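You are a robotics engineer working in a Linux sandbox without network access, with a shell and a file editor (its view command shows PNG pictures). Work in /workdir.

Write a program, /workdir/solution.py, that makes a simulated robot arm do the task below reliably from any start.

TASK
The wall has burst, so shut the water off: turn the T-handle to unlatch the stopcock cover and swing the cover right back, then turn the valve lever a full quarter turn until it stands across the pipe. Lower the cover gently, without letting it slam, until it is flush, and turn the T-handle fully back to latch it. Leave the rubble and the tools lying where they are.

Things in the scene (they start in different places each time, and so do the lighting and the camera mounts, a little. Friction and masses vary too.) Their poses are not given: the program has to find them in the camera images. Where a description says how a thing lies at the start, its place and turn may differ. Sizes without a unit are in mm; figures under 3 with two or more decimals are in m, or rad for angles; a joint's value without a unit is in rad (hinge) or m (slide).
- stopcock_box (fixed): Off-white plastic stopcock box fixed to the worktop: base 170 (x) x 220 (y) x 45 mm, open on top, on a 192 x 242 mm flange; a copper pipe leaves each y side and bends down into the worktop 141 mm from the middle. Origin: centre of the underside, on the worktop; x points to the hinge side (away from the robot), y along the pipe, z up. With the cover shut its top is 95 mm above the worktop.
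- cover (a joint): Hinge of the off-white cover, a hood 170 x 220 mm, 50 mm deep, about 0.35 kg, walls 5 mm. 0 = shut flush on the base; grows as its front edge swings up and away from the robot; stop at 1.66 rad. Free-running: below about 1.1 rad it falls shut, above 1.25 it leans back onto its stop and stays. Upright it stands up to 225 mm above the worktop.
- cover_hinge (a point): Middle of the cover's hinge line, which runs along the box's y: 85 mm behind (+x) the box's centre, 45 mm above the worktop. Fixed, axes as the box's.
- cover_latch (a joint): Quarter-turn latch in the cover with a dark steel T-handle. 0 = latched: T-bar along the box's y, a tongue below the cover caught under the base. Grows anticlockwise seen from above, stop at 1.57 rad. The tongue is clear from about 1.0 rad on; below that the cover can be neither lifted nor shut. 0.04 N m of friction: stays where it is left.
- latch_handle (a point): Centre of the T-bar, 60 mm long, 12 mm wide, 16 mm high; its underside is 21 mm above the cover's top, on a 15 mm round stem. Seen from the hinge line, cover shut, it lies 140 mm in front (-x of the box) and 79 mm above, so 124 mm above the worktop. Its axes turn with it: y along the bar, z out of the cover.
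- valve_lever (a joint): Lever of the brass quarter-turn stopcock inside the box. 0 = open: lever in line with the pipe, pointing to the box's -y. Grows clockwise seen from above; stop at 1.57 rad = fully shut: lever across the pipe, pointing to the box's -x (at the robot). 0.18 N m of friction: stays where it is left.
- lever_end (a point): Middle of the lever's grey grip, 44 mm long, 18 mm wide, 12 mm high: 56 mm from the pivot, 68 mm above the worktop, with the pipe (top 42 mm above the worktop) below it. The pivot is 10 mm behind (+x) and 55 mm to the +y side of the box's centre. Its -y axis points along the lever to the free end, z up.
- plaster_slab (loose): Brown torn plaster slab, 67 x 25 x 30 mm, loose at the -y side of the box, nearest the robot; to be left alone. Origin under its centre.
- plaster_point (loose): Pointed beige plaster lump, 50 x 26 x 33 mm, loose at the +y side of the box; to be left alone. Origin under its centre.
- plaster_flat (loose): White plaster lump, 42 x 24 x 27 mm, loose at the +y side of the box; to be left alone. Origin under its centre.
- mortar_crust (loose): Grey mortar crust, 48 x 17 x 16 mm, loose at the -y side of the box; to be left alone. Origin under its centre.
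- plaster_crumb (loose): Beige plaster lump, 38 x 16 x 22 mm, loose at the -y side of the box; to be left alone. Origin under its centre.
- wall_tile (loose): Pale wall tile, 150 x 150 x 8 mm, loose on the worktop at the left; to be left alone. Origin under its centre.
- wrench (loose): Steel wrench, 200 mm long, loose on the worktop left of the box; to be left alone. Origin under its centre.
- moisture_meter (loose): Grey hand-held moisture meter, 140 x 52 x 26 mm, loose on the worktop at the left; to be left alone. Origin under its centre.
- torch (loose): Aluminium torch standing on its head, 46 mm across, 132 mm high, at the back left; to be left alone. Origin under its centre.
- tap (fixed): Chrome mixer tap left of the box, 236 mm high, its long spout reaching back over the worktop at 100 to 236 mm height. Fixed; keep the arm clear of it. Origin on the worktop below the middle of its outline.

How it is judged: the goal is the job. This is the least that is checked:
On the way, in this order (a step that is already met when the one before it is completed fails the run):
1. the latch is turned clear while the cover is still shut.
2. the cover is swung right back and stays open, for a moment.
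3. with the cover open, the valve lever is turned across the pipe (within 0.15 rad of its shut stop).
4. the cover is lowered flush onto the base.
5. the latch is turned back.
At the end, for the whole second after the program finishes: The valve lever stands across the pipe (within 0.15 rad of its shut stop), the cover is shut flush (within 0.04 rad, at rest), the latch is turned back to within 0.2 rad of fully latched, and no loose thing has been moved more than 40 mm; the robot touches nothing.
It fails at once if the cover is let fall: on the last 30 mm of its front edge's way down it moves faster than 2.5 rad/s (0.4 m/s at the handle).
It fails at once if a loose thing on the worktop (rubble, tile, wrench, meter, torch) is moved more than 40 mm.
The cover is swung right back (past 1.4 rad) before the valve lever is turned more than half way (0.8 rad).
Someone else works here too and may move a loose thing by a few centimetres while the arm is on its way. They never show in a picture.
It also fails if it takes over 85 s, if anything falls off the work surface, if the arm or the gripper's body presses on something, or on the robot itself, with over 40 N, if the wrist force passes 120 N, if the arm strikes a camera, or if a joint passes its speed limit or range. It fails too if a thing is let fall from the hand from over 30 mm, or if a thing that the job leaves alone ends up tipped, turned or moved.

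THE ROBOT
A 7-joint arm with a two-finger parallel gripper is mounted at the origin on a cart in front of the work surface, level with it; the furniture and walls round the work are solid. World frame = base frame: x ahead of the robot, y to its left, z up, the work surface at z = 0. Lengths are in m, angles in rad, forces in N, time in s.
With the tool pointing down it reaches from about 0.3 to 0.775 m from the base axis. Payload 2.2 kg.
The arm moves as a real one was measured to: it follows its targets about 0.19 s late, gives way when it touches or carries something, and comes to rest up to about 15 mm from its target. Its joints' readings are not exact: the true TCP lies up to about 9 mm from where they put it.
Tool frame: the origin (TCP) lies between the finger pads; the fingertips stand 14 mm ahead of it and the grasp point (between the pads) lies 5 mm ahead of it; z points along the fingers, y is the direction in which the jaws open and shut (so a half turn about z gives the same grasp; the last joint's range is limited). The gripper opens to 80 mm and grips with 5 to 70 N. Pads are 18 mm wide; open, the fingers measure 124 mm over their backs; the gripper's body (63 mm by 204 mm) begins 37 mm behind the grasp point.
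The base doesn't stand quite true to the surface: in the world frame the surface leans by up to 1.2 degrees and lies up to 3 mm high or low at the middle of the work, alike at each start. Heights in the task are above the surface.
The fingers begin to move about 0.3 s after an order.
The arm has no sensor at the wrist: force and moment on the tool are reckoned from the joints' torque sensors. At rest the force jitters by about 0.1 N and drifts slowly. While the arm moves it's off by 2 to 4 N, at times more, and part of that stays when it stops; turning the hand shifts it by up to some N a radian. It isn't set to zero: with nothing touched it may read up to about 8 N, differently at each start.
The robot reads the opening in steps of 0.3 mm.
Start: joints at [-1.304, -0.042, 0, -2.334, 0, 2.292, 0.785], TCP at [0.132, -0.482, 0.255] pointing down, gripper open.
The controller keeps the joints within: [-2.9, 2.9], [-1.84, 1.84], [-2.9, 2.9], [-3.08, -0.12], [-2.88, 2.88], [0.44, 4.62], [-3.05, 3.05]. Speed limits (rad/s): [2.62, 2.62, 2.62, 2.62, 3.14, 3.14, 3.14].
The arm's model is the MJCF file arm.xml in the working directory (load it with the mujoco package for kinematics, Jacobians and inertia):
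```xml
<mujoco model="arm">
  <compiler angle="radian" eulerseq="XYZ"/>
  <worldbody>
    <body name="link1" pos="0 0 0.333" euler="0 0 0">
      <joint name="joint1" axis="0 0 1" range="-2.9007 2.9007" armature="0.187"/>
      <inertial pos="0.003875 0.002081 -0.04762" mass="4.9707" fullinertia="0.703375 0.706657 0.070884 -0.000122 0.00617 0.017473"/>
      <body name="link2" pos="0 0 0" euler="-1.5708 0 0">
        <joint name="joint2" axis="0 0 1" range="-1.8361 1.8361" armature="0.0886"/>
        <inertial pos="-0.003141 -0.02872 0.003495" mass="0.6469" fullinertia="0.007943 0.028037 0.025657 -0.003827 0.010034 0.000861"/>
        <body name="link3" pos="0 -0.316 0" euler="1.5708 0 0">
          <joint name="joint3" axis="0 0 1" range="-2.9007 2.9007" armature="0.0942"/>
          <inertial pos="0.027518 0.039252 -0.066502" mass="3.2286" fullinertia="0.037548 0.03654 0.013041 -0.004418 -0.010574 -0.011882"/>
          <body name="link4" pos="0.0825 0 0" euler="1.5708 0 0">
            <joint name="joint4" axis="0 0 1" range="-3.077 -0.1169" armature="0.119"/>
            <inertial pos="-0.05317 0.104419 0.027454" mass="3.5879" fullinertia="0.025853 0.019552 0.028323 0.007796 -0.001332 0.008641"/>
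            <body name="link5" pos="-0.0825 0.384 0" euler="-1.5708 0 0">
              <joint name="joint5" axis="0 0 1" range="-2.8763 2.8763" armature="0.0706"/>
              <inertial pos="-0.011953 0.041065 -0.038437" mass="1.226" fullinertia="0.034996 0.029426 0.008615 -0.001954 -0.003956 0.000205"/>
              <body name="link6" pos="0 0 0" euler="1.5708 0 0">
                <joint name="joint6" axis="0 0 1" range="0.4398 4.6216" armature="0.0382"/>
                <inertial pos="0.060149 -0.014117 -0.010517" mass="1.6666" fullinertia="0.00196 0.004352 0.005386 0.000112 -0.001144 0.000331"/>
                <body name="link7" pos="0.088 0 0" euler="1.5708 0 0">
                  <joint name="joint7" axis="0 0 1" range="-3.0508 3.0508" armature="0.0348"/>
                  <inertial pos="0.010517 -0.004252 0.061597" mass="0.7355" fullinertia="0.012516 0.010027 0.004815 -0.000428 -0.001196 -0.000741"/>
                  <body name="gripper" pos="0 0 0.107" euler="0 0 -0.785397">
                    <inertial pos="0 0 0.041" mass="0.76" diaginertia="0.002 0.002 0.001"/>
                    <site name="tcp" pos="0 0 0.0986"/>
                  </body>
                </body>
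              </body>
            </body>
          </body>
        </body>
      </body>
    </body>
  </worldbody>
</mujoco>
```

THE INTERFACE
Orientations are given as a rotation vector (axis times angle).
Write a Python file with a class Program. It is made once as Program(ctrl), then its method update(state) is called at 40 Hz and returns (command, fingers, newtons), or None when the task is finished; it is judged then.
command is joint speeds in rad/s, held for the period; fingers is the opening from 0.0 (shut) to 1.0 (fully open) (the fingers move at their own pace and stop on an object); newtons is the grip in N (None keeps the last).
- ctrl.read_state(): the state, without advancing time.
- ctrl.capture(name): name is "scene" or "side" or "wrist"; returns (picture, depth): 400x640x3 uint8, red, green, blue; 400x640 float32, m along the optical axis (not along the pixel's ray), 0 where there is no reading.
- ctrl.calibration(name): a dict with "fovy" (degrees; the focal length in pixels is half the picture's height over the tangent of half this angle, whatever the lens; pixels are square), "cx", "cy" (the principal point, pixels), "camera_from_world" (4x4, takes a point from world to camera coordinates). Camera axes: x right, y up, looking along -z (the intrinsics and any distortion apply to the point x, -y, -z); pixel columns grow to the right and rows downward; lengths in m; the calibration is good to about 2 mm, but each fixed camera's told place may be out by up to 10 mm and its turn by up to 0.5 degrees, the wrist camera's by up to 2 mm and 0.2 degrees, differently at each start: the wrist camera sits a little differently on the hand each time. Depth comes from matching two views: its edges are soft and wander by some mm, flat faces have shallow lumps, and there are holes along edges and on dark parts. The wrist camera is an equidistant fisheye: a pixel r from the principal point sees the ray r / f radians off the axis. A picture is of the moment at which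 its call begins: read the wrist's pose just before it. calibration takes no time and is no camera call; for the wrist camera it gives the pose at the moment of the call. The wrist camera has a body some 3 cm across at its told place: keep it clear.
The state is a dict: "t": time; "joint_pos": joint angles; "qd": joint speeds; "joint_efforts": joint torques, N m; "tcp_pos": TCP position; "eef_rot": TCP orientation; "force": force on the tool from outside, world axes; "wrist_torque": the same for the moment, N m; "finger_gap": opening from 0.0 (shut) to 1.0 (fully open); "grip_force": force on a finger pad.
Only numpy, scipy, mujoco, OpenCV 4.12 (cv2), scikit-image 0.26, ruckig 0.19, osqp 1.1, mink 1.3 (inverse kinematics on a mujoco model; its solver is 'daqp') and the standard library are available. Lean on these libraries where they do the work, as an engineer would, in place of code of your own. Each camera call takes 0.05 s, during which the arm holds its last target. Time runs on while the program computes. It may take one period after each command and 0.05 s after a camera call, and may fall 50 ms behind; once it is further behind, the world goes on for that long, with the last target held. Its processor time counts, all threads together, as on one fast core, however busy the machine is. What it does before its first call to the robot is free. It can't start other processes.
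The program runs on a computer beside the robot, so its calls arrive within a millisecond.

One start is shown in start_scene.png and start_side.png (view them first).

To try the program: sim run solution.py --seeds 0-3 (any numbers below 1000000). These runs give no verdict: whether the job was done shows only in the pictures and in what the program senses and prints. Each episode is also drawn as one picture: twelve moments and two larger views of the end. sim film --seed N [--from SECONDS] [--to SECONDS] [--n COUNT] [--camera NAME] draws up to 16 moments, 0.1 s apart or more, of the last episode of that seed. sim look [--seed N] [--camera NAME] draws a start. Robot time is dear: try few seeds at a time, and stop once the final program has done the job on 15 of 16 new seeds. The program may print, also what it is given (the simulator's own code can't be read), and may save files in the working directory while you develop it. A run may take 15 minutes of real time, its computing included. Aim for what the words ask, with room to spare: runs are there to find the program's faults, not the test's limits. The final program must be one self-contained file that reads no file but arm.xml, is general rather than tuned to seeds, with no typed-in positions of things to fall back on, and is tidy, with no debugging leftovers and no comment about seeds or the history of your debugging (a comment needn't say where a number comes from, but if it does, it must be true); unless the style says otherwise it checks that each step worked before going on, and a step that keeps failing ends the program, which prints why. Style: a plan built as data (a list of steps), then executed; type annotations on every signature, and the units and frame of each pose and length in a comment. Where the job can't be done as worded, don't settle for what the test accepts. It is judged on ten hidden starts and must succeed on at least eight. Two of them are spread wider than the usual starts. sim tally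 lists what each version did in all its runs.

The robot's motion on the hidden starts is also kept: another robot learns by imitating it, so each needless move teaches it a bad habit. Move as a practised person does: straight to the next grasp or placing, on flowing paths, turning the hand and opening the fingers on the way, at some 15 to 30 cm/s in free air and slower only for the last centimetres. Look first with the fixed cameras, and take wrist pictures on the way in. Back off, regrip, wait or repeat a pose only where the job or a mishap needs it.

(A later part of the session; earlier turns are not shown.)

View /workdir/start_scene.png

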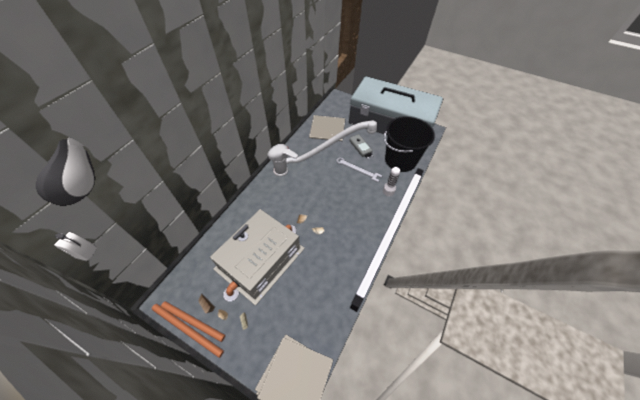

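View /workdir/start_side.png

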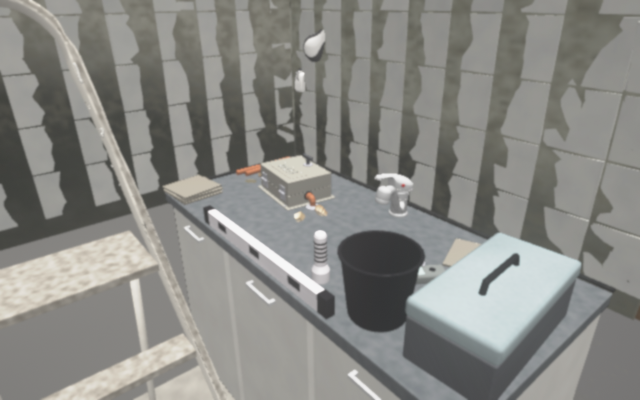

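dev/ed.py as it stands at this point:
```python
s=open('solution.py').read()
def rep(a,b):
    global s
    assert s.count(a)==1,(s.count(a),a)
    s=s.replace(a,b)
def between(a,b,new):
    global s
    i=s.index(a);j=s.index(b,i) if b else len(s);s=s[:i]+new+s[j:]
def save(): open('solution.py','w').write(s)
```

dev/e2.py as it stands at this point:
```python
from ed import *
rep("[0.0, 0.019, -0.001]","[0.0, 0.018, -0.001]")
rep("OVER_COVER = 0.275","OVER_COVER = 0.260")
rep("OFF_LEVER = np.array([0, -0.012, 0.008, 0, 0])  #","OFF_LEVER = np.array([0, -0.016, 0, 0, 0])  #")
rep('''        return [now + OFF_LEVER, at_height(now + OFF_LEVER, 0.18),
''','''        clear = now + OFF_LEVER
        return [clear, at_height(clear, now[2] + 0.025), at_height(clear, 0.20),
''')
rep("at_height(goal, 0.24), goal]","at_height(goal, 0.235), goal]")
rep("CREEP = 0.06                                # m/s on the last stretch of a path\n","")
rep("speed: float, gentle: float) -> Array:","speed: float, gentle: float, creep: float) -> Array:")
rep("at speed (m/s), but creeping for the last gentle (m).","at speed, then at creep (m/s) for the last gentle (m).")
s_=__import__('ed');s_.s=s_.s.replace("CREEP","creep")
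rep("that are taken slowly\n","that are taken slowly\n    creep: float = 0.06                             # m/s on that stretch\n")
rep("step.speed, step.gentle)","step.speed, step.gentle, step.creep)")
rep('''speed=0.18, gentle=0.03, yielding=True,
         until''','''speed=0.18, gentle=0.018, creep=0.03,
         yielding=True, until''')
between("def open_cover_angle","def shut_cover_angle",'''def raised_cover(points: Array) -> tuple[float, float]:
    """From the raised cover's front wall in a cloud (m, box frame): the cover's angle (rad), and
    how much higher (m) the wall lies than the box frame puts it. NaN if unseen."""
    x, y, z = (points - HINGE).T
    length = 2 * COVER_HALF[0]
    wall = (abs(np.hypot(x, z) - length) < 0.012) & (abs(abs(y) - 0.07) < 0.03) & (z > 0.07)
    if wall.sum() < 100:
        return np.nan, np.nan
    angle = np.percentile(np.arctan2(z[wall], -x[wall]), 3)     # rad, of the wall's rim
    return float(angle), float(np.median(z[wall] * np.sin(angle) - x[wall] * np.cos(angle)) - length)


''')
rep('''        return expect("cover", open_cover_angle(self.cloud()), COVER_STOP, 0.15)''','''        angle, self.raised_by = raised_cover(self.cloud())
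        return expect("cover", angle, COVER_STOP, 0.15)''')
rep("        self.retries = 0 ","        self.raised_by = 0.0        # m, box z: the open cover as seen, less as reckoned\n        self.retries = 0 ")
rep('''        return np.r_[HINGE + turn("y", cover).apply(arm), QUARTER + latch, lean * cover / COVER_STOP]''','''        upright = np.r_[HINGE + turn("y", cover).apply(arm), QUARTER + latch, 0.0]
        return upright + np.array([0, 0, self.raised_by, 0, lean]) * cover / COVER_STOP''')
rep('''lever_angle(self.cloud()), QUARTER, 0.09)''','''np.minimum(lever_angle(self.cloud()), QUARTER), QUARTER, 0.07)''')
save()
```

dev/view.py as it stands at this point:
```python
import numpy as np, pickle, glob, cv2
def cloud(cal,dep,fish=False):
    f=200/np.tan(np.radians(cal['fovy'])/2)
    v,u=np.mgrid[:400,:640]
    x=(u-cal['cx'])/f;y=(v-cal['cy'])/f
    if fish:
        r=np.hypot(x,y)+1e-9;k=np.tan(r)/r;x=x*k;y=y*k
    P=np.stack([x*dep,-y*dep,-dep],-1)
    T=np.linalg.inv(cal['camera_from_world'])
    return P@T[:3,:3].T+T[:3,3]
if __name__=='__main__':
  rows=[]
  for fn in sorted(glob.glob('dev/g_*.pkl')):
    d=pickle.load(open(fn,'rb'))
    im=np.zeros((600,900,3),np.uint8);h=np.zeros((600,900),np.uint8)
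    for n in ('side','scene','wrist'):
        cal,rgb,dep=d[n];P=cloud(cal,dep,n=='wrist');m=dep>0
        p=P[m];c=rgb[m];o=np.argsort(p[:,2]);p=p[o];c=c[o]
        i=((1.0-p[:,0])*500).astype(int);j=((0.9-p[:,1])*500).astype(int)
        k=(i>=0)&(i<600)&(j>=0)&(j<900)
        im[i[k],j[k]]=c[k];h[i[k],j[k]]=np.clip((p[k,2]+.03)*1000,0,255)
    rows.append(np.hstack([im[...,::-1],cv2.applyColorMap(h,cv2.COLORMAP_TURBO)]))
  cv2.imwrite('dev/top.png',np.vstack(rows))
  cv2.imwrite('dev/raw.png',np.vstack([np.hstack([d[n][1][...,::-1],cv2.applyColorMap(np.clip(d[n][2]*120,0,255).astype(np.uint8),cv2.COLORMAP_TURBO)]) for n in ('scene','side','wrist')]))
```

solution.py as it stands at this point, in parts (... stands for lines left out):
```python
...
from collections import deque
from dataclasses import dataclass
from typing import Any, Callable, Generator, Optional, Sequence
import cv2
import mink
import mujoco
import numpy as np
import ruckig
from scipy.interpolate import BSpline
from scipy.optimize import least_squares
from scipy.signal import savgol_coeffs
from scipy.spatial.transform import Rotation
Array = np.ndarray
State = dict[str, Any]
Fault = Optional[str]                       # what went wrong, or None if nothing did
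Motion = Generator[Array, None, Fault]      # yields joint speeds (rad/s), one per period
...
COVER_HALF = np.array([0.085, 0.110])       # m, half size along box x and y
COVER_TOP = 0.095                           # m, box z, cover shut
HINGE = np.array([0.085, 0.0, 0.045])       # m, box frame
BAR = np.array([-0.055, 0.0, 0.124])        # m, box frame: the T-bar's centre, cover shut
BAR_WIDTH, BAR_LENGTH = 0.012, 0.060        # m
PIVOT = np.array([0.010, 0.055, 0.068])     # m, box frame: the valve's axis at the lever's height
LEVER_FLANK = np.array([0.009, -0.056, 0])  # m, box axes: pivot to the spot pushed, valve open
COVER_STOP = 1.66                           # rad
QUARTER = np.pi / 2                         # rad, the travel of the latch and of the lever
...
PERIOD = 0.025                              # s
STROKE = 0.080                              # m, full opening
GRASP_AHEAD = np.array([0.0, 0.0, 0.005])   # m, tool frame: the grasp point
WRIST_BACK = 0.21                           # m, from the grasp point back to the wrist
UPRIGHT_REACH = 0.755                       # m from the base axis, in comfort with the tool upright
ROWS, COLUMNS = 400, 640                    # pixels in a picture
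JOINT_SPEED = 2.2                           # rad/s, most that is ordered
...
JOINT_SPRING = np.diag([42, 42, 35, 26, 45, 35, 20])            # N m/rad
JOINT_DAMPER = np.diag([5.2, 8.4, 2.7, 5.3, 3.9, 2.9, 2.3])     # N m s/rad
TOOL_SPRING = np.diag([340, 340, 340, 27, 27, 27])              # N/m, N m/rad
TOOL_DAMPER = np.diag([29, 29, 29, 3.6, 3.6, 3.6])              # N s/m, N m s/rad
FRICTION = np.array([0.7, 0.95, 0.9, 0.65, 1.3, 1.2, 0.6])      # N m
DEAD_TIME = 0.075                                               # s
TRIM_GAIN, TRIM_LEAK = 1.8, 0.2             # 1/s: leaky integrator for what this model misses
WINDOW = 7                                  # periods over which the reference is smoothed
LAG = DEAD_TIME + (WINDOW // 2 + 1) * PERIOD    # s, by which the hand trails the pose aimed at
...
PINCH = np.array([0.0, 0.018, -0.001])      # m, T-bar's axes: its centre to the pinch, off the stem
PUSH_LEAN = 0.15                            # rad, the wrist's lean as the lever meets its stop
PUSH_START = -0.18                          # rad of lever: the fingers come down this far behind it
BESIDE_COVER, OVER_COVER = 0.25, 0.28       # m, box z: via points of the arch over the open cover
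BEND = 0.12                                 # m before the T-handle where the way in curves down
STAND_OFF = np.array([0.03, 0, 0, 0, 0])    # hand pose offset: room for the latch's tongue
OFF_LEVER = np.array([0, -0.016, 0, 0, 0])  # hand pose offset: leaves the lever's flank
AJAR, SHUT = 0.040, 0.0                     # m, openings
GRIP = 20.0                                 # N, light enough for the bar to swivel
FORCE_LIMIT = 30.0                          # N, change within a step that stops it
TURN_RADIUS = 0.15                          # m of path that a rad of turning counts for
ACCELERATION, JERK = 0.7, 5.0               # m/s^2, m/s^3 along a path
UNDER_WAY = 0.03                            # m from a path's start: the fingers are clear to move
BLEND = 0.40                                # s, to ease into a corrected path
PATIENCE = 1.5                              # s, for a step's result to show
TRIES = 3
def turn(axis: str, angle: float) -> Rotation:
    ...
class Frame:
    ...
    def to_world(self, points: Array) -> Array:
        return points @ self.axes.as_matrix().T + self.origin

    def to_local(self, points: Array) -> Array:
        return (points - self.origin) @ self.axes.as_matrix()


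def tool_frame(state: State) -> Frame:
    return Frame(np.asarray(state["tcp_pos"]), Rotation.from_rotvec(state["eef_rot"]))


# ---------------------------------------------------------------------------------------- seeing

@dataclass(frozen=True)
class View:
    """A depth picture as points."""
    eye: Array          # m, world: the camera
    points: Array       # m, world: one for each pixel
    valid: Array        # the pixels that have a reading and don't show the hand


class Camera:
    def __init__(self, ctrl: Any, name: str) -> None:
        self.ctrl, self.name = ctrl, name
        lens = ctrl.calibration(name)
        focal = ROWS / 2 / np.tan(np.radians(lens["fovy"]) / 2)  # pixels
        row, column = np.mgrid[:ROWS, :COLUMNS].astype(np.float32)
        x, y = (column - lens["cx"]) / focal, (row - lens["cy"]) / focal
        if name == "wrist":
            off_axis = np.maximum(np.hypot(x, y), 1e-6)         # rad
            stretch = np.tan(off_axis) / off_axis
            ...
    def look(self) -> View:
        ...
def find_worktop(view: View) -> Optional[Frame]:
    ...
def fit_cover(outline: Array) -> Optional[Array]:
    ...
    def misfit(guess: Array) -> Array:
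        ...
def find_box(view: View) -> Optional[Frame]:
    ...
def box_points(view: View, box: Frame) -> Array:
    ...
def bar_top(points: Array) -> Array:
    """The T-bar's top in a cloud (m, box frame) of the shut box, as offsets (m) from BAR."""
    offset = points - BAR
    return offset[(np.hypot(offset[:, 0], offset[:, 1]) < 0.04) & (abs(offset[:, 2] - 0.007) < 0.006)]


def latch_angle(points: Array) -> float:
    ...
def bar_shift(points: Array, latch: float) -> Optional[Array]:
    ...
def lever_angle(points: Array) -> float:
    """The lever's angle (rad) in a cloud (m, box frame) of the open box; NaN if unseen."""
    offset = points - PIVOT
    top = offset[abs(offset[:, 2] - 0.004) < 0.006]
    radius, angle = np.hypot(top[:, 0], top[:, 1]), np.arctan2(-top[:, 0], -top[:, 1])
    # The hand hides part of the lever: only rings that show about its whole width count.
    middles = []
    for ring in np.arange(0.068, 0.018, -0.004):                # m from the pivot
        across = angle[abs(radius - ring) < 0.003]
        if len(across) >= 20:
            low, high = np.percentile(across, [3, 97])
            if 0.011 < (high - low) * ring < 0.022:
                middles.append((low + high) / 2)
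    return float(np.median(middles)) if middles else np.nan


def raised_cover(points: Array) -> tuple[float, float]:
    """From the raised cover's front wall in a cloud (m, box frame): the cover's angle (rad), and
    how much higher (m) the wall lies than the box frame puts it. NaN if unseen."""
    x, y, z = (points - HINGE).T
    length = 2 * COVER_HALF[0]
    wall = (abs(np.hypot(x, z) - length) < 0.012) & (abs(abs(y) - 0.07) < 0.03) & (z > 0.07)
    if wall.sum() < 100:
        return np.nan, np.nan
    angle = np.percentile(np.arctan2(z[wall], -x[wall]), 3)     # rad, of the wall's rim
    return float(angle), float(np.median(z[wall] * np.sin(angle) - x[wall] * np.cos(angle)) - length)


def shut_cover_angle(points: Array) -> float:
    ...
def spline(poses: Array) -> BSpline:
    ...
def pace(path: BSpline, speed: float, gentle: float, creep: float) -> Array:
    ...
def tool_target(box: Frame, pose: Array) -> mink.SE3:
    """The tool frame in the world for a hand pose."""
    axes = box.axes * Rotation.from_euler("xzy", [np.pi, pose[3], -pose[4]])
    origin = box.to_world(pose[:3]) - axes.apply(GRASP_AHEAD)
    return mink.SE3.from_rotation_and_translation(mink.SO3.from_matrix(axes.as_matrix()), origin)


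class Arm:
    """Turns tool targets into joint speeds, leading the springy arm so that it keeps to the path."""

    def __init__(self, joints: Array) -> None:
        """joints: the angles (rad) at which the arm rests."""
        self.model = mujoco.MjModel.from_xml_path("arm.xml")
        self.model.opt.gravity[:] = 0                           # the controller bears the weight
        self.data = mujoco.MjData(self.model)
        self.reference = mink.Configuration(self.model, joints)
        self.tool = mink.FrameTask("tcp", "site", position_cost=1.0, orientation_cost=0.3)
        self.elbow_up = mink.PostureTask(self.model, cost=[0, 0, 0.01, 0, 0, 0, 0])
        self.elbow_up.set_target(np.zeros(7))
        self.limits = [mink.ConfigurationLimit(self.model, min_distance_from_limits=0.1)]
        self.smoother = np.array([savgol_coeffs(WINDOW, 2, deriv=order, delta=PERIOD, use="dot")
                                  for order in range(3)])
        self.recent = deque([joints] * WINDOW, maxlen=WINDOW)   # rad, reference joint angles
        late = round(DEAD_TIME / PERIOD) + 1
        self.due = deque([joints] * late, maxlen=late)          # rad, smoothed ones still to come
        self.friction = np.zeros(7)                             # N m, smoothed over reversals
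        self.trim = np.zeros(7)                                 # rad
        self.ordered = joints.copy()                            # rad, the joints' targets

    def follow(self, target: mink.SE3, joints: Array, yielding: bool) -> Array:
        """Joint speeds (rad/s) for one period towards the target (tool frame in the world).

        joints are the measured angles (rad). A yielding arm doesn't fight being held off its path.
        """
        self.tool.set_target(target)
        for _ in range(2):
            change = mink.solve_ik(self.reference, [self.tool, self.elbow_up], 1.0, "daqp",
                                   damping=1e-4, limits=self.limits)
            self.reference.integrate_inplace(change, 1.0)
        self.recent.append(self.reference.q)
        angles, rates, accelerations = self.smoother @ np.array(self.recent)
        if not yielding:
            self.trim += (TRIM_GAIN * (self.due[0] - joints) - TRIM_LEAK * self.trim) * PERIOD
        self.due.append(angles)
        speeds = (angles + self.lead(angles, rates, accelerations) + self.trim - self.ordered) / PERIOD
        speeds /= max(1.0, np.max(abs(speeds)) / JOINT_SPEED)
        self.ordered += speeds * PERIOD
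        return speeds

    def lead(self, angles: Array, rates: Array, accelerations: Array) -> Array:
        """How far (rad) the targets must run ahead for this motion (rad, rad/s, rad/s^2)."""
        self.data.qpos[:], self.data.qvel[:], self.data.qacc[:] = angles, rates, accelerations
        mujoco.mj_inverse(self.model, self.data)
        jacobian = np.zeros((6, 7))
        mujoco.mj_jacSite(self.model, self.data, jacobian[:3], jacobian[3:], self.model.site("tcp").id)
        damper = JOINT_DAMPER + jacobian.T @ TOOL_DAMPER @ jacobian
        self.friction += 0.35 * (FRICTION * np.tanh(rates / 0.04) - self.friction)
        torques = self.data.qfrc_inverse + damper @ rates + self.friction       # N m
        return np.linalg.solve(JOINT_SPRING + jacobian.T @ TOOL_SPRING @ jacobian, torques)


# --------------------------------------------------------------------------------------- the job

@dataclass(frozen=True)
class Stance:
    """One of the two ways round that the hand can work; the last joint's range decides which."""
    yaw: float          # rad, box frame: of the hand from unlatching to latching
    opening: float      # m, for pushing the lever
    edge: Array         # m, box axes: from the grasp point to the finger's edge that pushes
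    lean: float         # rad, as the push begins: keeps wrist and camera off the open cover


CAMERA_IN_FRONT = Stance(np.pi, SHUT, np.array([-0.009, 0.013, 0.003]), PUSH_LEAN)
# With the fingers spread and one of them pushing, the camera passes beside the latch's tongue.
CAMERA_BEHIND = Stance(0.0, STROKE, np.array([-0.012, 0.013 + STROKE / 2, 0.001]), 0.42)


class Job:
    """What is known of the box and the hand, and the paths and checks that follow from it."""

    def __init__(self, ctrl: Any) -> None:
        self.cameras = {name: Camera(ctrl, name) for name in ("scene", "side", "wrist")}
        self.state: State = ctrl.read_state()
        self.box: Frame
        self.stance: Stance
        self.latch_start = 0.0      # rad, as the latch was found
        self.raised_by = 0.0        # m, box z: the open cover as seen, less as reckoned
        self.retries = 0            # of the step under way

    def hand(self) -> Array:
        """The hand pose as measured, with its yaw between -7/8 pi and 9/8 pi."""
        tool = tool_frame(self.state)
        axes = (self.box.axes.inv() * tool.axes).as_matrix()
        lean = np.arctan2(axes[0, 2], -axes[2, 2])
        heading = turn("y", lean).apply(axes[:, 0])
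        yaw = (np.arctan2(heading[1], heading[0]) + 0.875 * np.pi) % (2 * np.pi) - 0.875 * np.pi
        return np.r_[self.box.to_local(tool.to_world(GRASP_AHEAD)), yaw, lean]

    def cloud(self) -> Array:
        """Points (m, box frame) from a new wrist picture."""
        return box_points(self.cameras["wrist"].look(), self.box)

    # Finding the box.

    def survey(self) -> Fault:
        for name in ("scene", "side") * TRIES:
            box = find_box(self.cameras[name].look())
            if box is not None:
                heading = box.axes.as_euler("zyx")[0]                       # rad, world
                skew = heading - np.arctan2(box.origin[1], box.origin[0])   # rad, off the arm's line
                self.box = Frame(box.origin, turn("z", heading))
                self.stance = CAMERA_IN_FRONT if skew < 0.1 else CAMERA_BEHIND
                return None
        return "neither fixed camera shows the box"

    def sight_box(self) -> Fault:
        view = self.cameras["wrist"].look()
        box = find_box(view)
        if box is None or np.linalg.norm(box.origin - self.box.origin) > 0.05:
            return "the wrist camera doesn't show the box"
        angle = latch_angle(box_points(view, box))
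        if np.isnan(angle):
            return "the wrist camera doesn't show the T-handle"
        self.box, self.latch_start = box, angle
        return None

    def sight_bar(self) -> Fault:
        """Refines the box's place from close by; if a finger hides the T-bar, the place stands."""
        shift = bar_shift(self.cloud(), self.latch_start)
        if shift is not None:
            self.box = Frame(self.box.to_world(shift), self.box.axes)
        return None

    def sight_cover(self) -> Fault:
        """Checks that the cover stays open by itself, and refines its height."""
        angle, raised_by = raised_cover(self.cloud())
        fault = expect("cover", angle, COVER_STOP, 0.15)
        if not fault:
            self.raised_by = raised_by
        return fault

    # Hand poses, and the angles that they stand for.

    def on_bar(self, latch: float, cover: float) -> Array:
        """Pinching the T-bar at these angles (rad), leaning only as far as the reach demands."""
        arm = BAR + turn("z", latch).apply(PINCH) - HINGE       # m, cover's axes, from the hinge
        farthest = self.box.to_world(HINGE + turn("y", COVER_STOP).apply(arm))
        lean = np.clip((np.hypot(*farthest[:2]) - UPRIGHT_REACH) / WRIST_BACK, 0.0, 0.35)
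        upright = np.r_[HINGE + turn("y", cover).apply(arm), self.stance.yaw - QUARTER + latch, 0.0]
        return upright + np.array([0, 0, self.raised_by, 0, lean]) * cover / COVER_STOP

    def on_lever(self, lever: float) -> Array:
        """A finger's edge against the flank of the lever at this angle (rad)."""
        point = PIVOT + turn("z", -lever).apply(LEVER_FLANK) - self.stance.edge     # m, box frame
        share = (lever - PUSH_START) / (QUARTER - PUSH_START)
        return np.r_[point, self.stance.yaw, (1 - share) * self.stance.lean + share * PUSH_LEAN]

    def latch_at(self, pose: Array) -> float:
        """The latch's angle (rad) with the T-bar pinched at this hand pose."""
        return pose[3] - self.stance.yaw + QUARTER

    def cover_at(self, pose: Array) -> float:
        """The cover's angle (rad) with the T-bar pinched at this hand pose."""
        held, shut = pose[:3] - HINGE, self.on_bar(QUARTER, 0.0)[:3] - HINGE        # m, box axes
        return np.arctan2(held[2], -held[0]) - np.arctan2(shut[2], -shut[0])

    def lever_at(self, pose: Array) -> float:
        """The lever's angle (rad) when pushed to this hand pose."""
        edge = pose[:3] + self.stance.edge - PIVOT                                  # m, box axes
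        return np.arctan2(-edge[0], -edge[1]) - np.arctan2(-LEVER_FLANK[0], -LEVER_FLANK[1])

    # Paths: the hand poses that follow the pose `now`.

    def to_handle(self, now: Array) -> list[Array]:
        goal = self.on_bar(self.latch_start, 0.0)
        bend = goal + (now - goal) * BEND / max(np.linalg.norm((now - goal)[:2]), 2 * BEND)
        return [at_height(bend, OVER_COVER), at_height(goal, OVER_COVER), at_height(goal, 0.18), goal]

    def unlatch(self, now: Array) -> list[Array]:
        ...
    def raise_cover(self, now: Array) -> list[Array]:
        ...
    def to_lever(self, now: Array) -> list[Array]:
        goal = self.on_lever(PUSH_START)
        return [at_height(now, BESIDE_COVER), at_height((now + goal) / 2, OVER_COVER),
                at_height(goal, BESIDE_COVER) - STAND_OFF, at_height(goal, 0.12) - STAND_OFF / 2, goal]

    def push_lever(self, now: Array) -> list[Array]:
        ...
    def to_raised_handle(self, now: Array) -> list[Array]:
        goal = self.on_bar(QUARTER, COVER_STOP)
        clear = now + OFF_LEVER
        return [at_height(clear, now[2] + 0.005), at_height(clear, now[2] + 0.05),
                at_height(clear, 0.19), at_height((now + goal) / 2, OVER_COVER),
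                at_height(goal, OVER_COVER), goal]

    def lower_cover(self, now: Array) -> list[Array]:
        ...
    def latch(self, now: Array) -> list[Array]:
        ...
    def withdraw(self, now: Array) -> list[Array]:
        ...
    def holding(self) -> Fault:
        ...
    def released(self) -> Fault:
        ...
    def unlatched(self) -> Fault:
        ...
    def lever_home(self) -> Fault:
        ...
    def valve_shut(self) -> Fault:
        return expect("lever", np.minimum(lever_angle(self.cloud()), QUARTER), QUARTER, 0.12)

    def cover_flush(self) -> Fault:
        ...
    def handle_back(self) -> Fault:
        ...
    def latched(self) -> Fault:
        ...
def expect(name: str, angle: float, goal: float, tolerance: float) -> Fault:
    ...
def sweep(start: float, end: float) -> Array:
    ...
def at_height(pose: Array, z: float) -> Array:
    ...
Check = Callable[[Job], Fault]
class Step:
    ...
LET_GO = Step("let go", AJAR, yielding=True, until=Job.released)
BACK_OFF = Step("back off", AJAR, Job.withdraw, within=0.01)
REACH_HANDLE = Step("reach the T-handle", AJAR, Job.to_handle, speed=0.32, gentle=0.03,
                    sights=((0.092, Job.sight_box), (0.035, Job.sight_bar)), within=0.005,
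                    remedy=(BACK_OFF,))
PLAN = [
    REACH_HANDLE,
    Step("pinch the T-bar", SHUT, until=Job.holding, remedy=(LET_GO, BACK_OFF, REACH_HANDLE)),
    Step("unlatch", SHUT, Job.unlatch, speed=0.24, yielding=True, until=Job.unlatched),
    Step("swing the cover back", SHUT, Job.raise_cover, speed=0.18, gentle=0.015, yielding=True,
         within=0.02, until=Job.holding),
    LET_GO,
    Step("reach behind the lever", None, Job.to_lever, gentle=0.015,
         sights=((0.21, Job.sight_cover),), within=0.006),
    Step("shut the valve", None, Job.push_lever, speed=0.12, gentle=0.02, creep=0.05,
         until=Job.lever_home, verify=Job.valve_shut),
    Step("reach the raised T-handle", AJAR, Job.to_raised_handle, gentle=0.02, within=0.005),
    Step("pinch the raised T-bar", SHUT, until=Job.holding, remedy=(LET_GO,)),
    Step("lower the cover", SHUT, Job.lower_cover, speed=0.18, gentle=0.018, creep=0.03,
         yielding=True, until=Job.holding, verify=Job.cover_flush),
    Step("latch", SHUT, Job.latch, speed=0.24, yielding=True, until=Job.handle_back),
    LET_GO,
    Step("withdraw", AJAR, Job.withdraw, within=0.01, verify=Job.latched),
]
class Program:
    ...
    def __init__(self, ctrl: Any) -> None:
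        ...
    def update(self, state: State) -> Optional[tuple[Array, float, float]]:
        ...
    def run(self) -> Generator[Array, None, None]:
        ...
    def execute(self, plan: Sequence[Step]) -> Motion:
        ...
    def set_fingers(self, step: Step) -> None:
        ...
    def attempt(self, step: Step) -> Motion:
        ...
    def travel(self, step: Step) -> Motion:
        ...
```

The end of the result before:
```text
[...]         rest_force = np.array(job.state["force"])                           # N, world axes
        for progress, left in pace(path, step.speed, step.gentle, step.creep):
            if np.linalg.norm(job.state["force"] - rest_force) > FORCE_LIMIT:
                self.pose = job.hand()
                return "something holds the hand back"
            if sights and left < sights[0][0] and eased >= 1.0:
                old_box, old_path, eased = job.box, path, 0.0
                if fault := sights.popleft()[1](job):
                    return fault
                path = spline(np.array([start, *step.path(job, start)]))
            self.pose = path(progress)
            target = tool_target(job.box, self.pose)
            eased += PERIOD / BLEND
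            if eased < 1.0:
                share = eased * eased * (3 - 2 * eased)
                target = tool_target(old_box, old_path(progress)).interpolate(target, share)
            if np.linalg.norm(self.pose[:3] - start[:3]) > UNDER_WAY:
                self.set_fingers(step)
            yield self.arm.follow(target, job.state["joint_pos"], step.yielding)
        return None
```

```bash
cd /workdir; cat > dev/e7.py <<'E'
from ed import *
rep("self.cloud()), QUARTER), QUARTER, 0.12)","self.cloud()), QUARTER), QUARTER, 0.07)")
rep("    return offset[(np.hypot(offset[:, 0], offset[:, 1]) < 0.04) & (abs(offset[:, 2] - 0.007) < 0.006)]","    x, y, z = offset.T\n    return offset[(np.hypot(x, y) < 0.04) & (abs(z - 0.007) < 0.006)]")
rep("at_height(goal, OVER_COVER), at_height(goal, 0.18), goal]","at_height(goal, OVER_COVER),\n                at_height(goal, 0.18), goal]")
rep("- STAND_OFF, at_height(goal, 0.12)","- STAND_OFF,\n                at_height(goal, 0.12)")
rep("        speeds = (angles + self.lead(angles, rates, accelerations) + self.trim - self.ordered) / PERIOD","        wanted = angles + self.lead(angles, rates, accelerations) + self.trim   # rad\n        speeds = (wanted - self.ordered) / PERIOD")
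rep('''        jacobian = np.zeros((6, 7))
        mujoco.mj_jacSite(self.model, self.data, jacobian[:3], jacobian[3:], self.model.site("tcp").id)''','''        jacobian, site = np.zeros((6, 7)), self.model.site("tcp").id
        mujoco.mj_jacSite(self.model, self.data, jacobian[:3], jacobian[3:], site)''')
rep("# Paths: the hand poses that follow the pose `now`.","# Paths: the hand poses that follow the hand pose `now`. Heights are box z, in m.")
rep("class Camera:\n",'class Camera:\n    """One of the depth cameras."""\n\n')
rep('''    """The lever's angle (rad) in a cloud (m, box frame) of the open box; NaN if unseen."""
    offset = points - PIVOT
''','''    """The lever's angle (rad) in a cloud (m, box frame) of the open box; NaN if unseen."""
    offset = points - PIVOT                                     # m, box axes
''')
rep("    x, y, z = (points - HINGE).T\n    length = 2 * COVER_HALF[0]\n","    x, y, z = (points - HINGE).T                                # m, box axes\n    length = 2 * COVER_HALF[0]                                  # m, hinge to front wall\n")
rep("def tool_frame(state: State) -> Frame:\n",'def tool_frame(state: State) -> Frame:\n    """The tool frame in the world, as measured."""\n')
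save()
E
python dev/e7.py; awk 'length>102' solution.py; python - <<'E'
import sys; sys.path.insert(0,'dev')
from view import *
d=pickle.load(open(sorted(glob.glob('dev/g_*.pkl'))[0],'rb'))
for n in ('scene','side'):
    P=cloud(d[n][0],d[n][2])[d[n][2]>0];a=P[(P[:,0]>.82)&(P[:,2]>.12)&(abs(P[:,1])<.4)];print(n,'nearest thing behind the worktop, x',np.percentile(a[:,0],[0,.5]))
E
sim run solution.py --seeds 200-207
```

```text
scene nearest thing behind the worktop, x [1.02363627 1.02631811]
side nearest thing behind the worktop, x [0.9451341  1.01753337]
seed 200: ran (22.05 s, 0.05 s of it while the program computed)
  peaks (forces smoothed over 0.04 s; joint_speed as a share of its limit): {'wrist_N': 13.9, 'joint_speed': 0.69}
  printed:
    The water is off and the cover is latched.
seed 201: ran (22.28 s, 0.06 s of it while the program computed)
  peaks (forces smoothed over 0.04 s; joint_speed as a share of its limit): {'wrist_N': 12.4, 'joint_speed': 0.56}
  printed:
    The water is off and the cover is latched.
seed 202: ran (22.33 s, 0.06 s of it while the program computed)
  peaks (forces smoothed over 0.04 s; joint_speed as a share of its limit): {'wrist_N': 11.58, 'joint_speed': 0.56}
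  printed:
    The water is off and the cover is latched.
seed 203: ran (22.52 s, 0.05 s of it while the program computed)
  peaks (forces smoothed over 0.04 s; joint_speed as a share of its limit): {'wrist_N': 10.89, 'joint_speed': 0.54}
  printed:
    The water is off and the cover is latched.
seed 204: ran (22.47 s)
  peaks (forces smoothed over 0.04 s; joint_speed as a share of its limit): {'wrist_N': 11.14, 'joint_speed': 0.53}
  printed:
    The water is off and the cover is latched.
seed 205: ran (22.65 s)
  peaks (forces smoothed over 0.04 s; joint_speed as a share of its limit): {'wrist_N': 8.56, 'joint_speed': 0.56}
  printed:
    The water is off and the cover is latched.
seed 206: ran (22.85 s)
  peaks (forces smoothed over 0.04 s; joint_speed as a share of its limit): {'wrist_N': 8.88, 'joint_speed': 0.53}
  printed:
    The water is off and the cover is latched.
seed 207: ran (22.47 s)
  peaks (forces smoothed over 0.04 s; joint_speed as a share of its limit): {'wrist_N': 12.4, 'joint_speed': 0.61}
  printed:
    The water is off and the cover is latched.
seed 200 drawn, picture: /workdir/pics/film_26_200.png
seed 201 drawn, picture: /workdir/pics/film_26_201.png
seed 202 drawn, picture: /workdir/pics/film_26_202.png
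seed 203 drawn, picture: /workdir/pics/film_26_203.png
seed 204 drawn, picture: /workdir/pics/film_26_204.png
seed 205 drawn, picture: /workdir/pics/film_26_205.png
seed 206 drawn, picture: /workdir/pics/film_26_206.png
seed 207 drawn, picture: /workdir/pics/film_26_207.png
8 run
```

```bash
cd /workdir; sim run solution.py --seeds 208-215 | grep -v drawn; for s in $(seq 200 215); do cp $(sim film --seed $s --from 13.1 --to 22 --n 2 --camera wrist | cut -d' ' -f2) dev/w_$s.png; cp $(sim film --seed $s --n 2 --camera scene | cut -d' ' -f2) dev/s_$s.png; done; python - <<'E'
import cv2,numpy as np
for k in 'ws':
    ims=[]
    for s in range(200,216):
        im=cv2.imread(f'dev/{k}_{s}.png')
        if k=='s': im=np.hstack([im[90:400,130:460],im[90:400,730:1060]]);im=cv2.resize(im,(500,235),interpolation=cv2.INTER_AREA)
        else: im=np.hstack([im[20:350,120:460],im[20:350,720:1060]]);im=cv2.resize(im,(500,243),interpolation=cv2.INTER_AREA)
        cv2.putText(im,str(s),(3,16),0,.55,(0,255,255));ims.append(im)
    cv2.imwrite(f'dev/all_{k}.png',np.vstack([np.hstack(ims[i:i+4]) for i in range(0,16,4)]))
E
sim tally | tail -20
```

View /workdir/dev/all_w.png

View /workdir/dev/all_s.png

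```text
seed 208: ran (22.88 s, 0.06 s of it while the program computed)
  peaks (forces smoothed over 0.04 s; joint_speed as a share of its limit): {'wrist_N': 9.33, 'joint_speed': 0.57}
  printed:
    The water is off and the cover is latched.
seed 209: ran (22.3 s, 0.05 s of it while the program computed)
  peaks (forces smoothed over 0.04 s; joint_speed as a share of its limit): {'wrist_N': 12.32, 'joint_speed': 0.65}
  printed:
    The water is off and the cover is latched.
seed 210: ran (22.27 s)
  peaks (forces smoothed over 0.04 s; joint_speed as a share of its limit): {'wrist_N': 10.46, 'joint_speed': 0.6}
  printed:
    The water is off and the cover is latched.
seed 211: ran (22.71 s, 0.06 s of it while the program computed)
  peaks (forces smoothed over 0.04 s; joint_speed as a share of its limit): {'wrist_N': 10.41, 'joint_speed': 0.54}
  printed:
    The water is off and the cover is latched.
seed 212: ran (22.4 s)
  peaks (forces smoothed over 0.04 s; joint_speed as a share of its limit): {'wrist_N': 11.13, 'joint_speed': 0.65}
  printed:
    The water is off and the cover is latched.
seed 213: ran (22.65 s)
  peaks (forces smoothed over 0.04 s; joint_speed as a share of its limit): {'wrist_N': 9.18, 'joint_speed': 0.54}
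  printed:
    The water is off and the cover is latched.
seed 214: ran (22.35 s)
  peaks (forces smoothed over 0.04 s; joint_speed as a share of its limit): {'wrist_N': 11.31, 'joint_speed': 0.61}
  printed:
    The water is off and the cover is latched.
seed 215: ran (22.77 s, 0.05 s of it while the program computed)
  peaks (forces smoothed over 0.04 s; joint_speed as a share of its limit): {'wrist_N': 8.73, 'joint_speed': 0.53}
  printed:
    The water is off and the cover is latched.
8 run
version 1, dev/grab.py: 4 runs, on seeds 0-3; peak wrist force 0 N, highest fall 0 mm, largest shift of a thing to be left alone 1 mm
version 2, dev/probe.py: 2 runs, on seeds 0-1; peak wrist force 1 N, highest fall 0 mm, largest shift of a thing to be left alone 0 mm
version 3, dev/dbg.py: 1 runs, on seeds 1; peak wrist force 24 N, highest fall 0 mm, largest shift of a thing to be left alone 0 mm
version 4, dev/dbg.py: 2 runs, on seeds 0-1; peak wrist force 18 N, highest fall 0 mm, largest shift of a thing to be left alone 0 mm
version 5, dev/dbg.py: 4 runs, on seeds 2-5; peak wrist force 11 N, highest fall 0 mm, largest shift of a thing to be left alone 1 mm
version 6, dev/dbg.py: 2 runs, on seeds 6-7; peak wrist force 11 N, highest fall 0 mm, largest shift of a thing to be left alone 0 mm
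version 7, dev/dbg.py: 2 runs, on seeds 137,142; peak wrist force 9 N, highest fall 0 mm, largest shift of a thing to be left alone 1 mm
version 8, dev/dbg.py: 1 runs, on seeds 139; peak wrist force 15 N, highest fall 0 mm, largest shift of a thing to be left alone 0 mm
version 9, solution.py as it stands: 16 runs, on seeds 200-215; peak wrist force 14 N, highest fall 0 mm, largest shift of a thing to be left alone 1 mm
```

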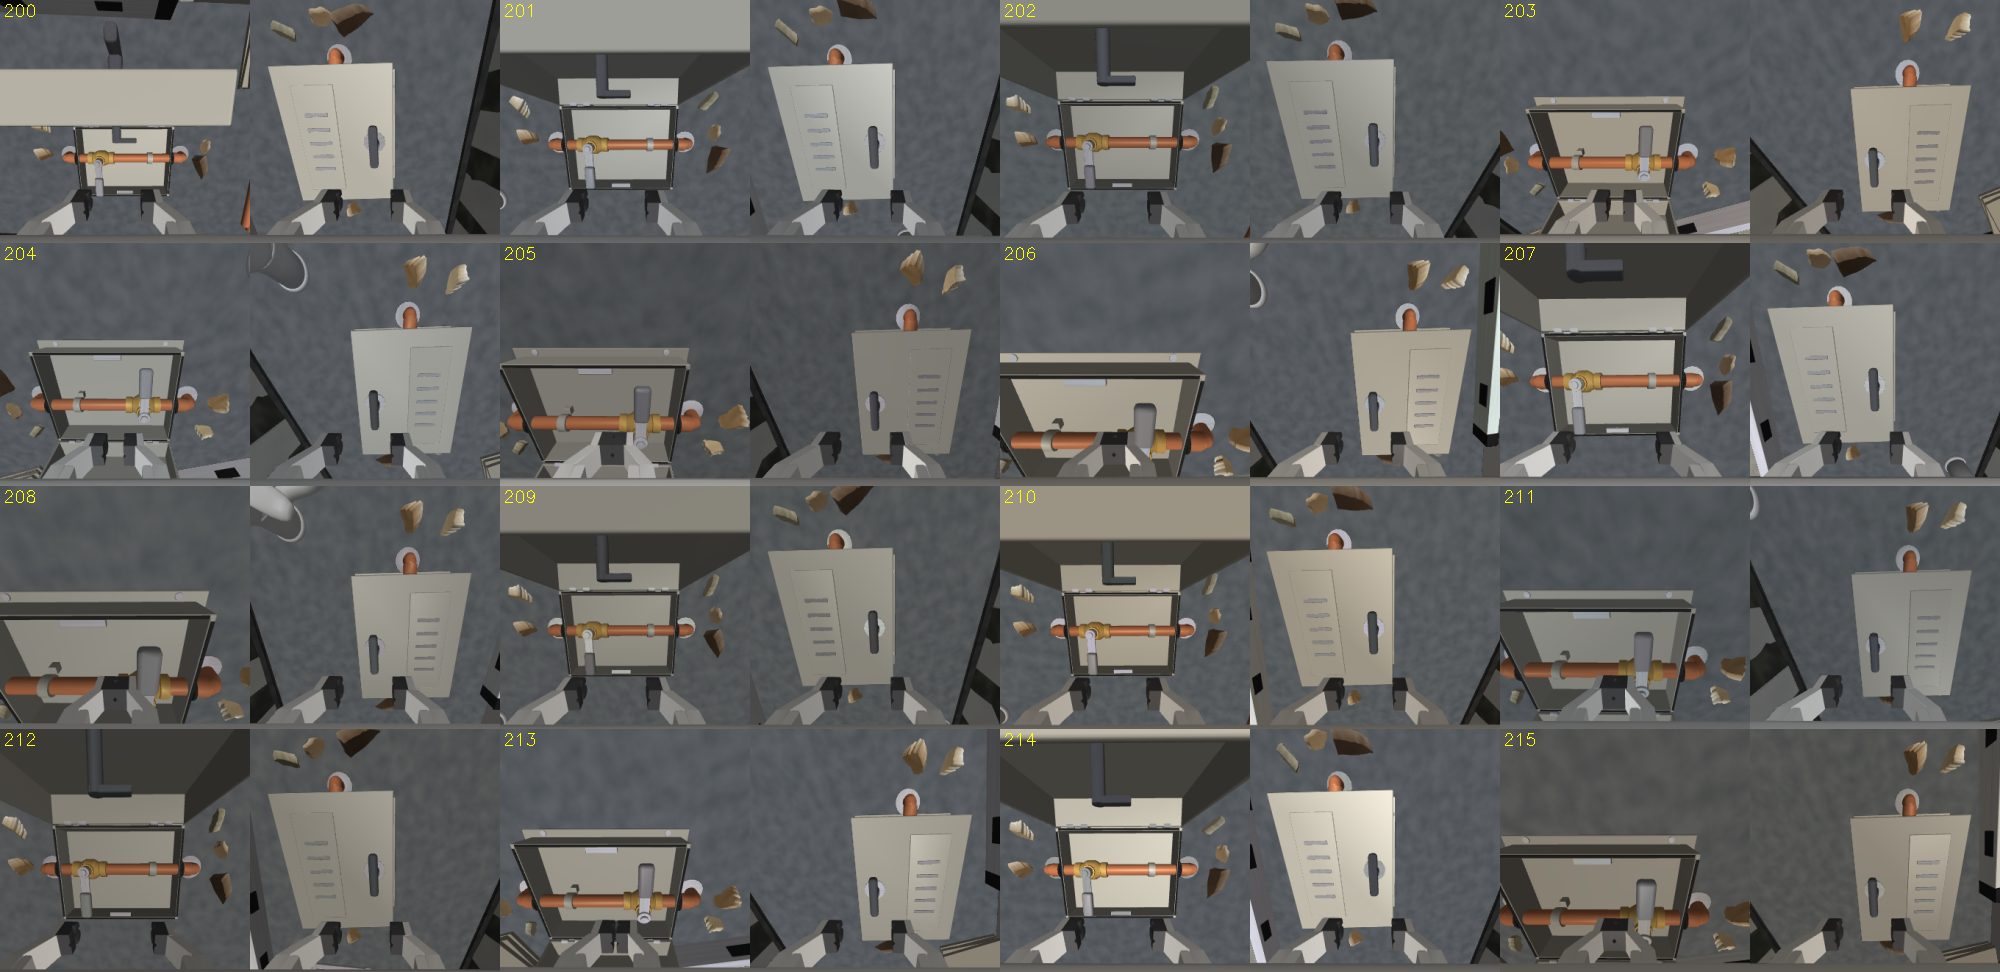

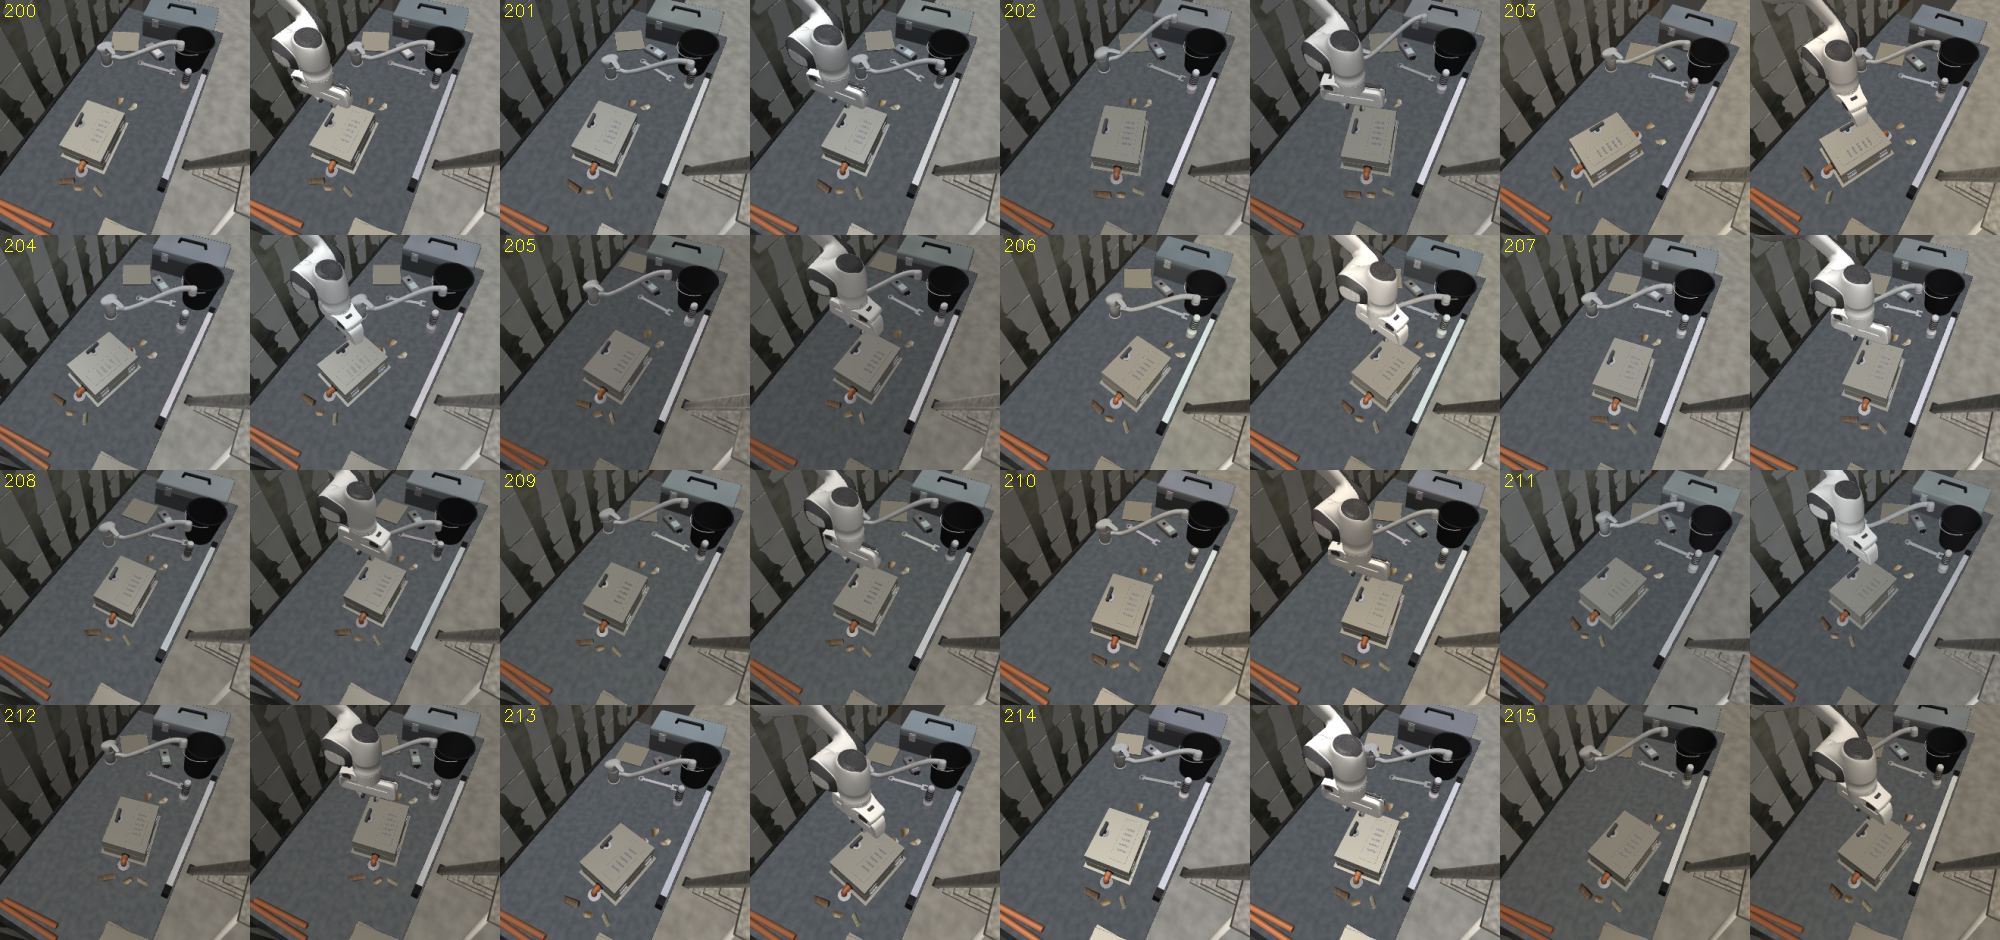

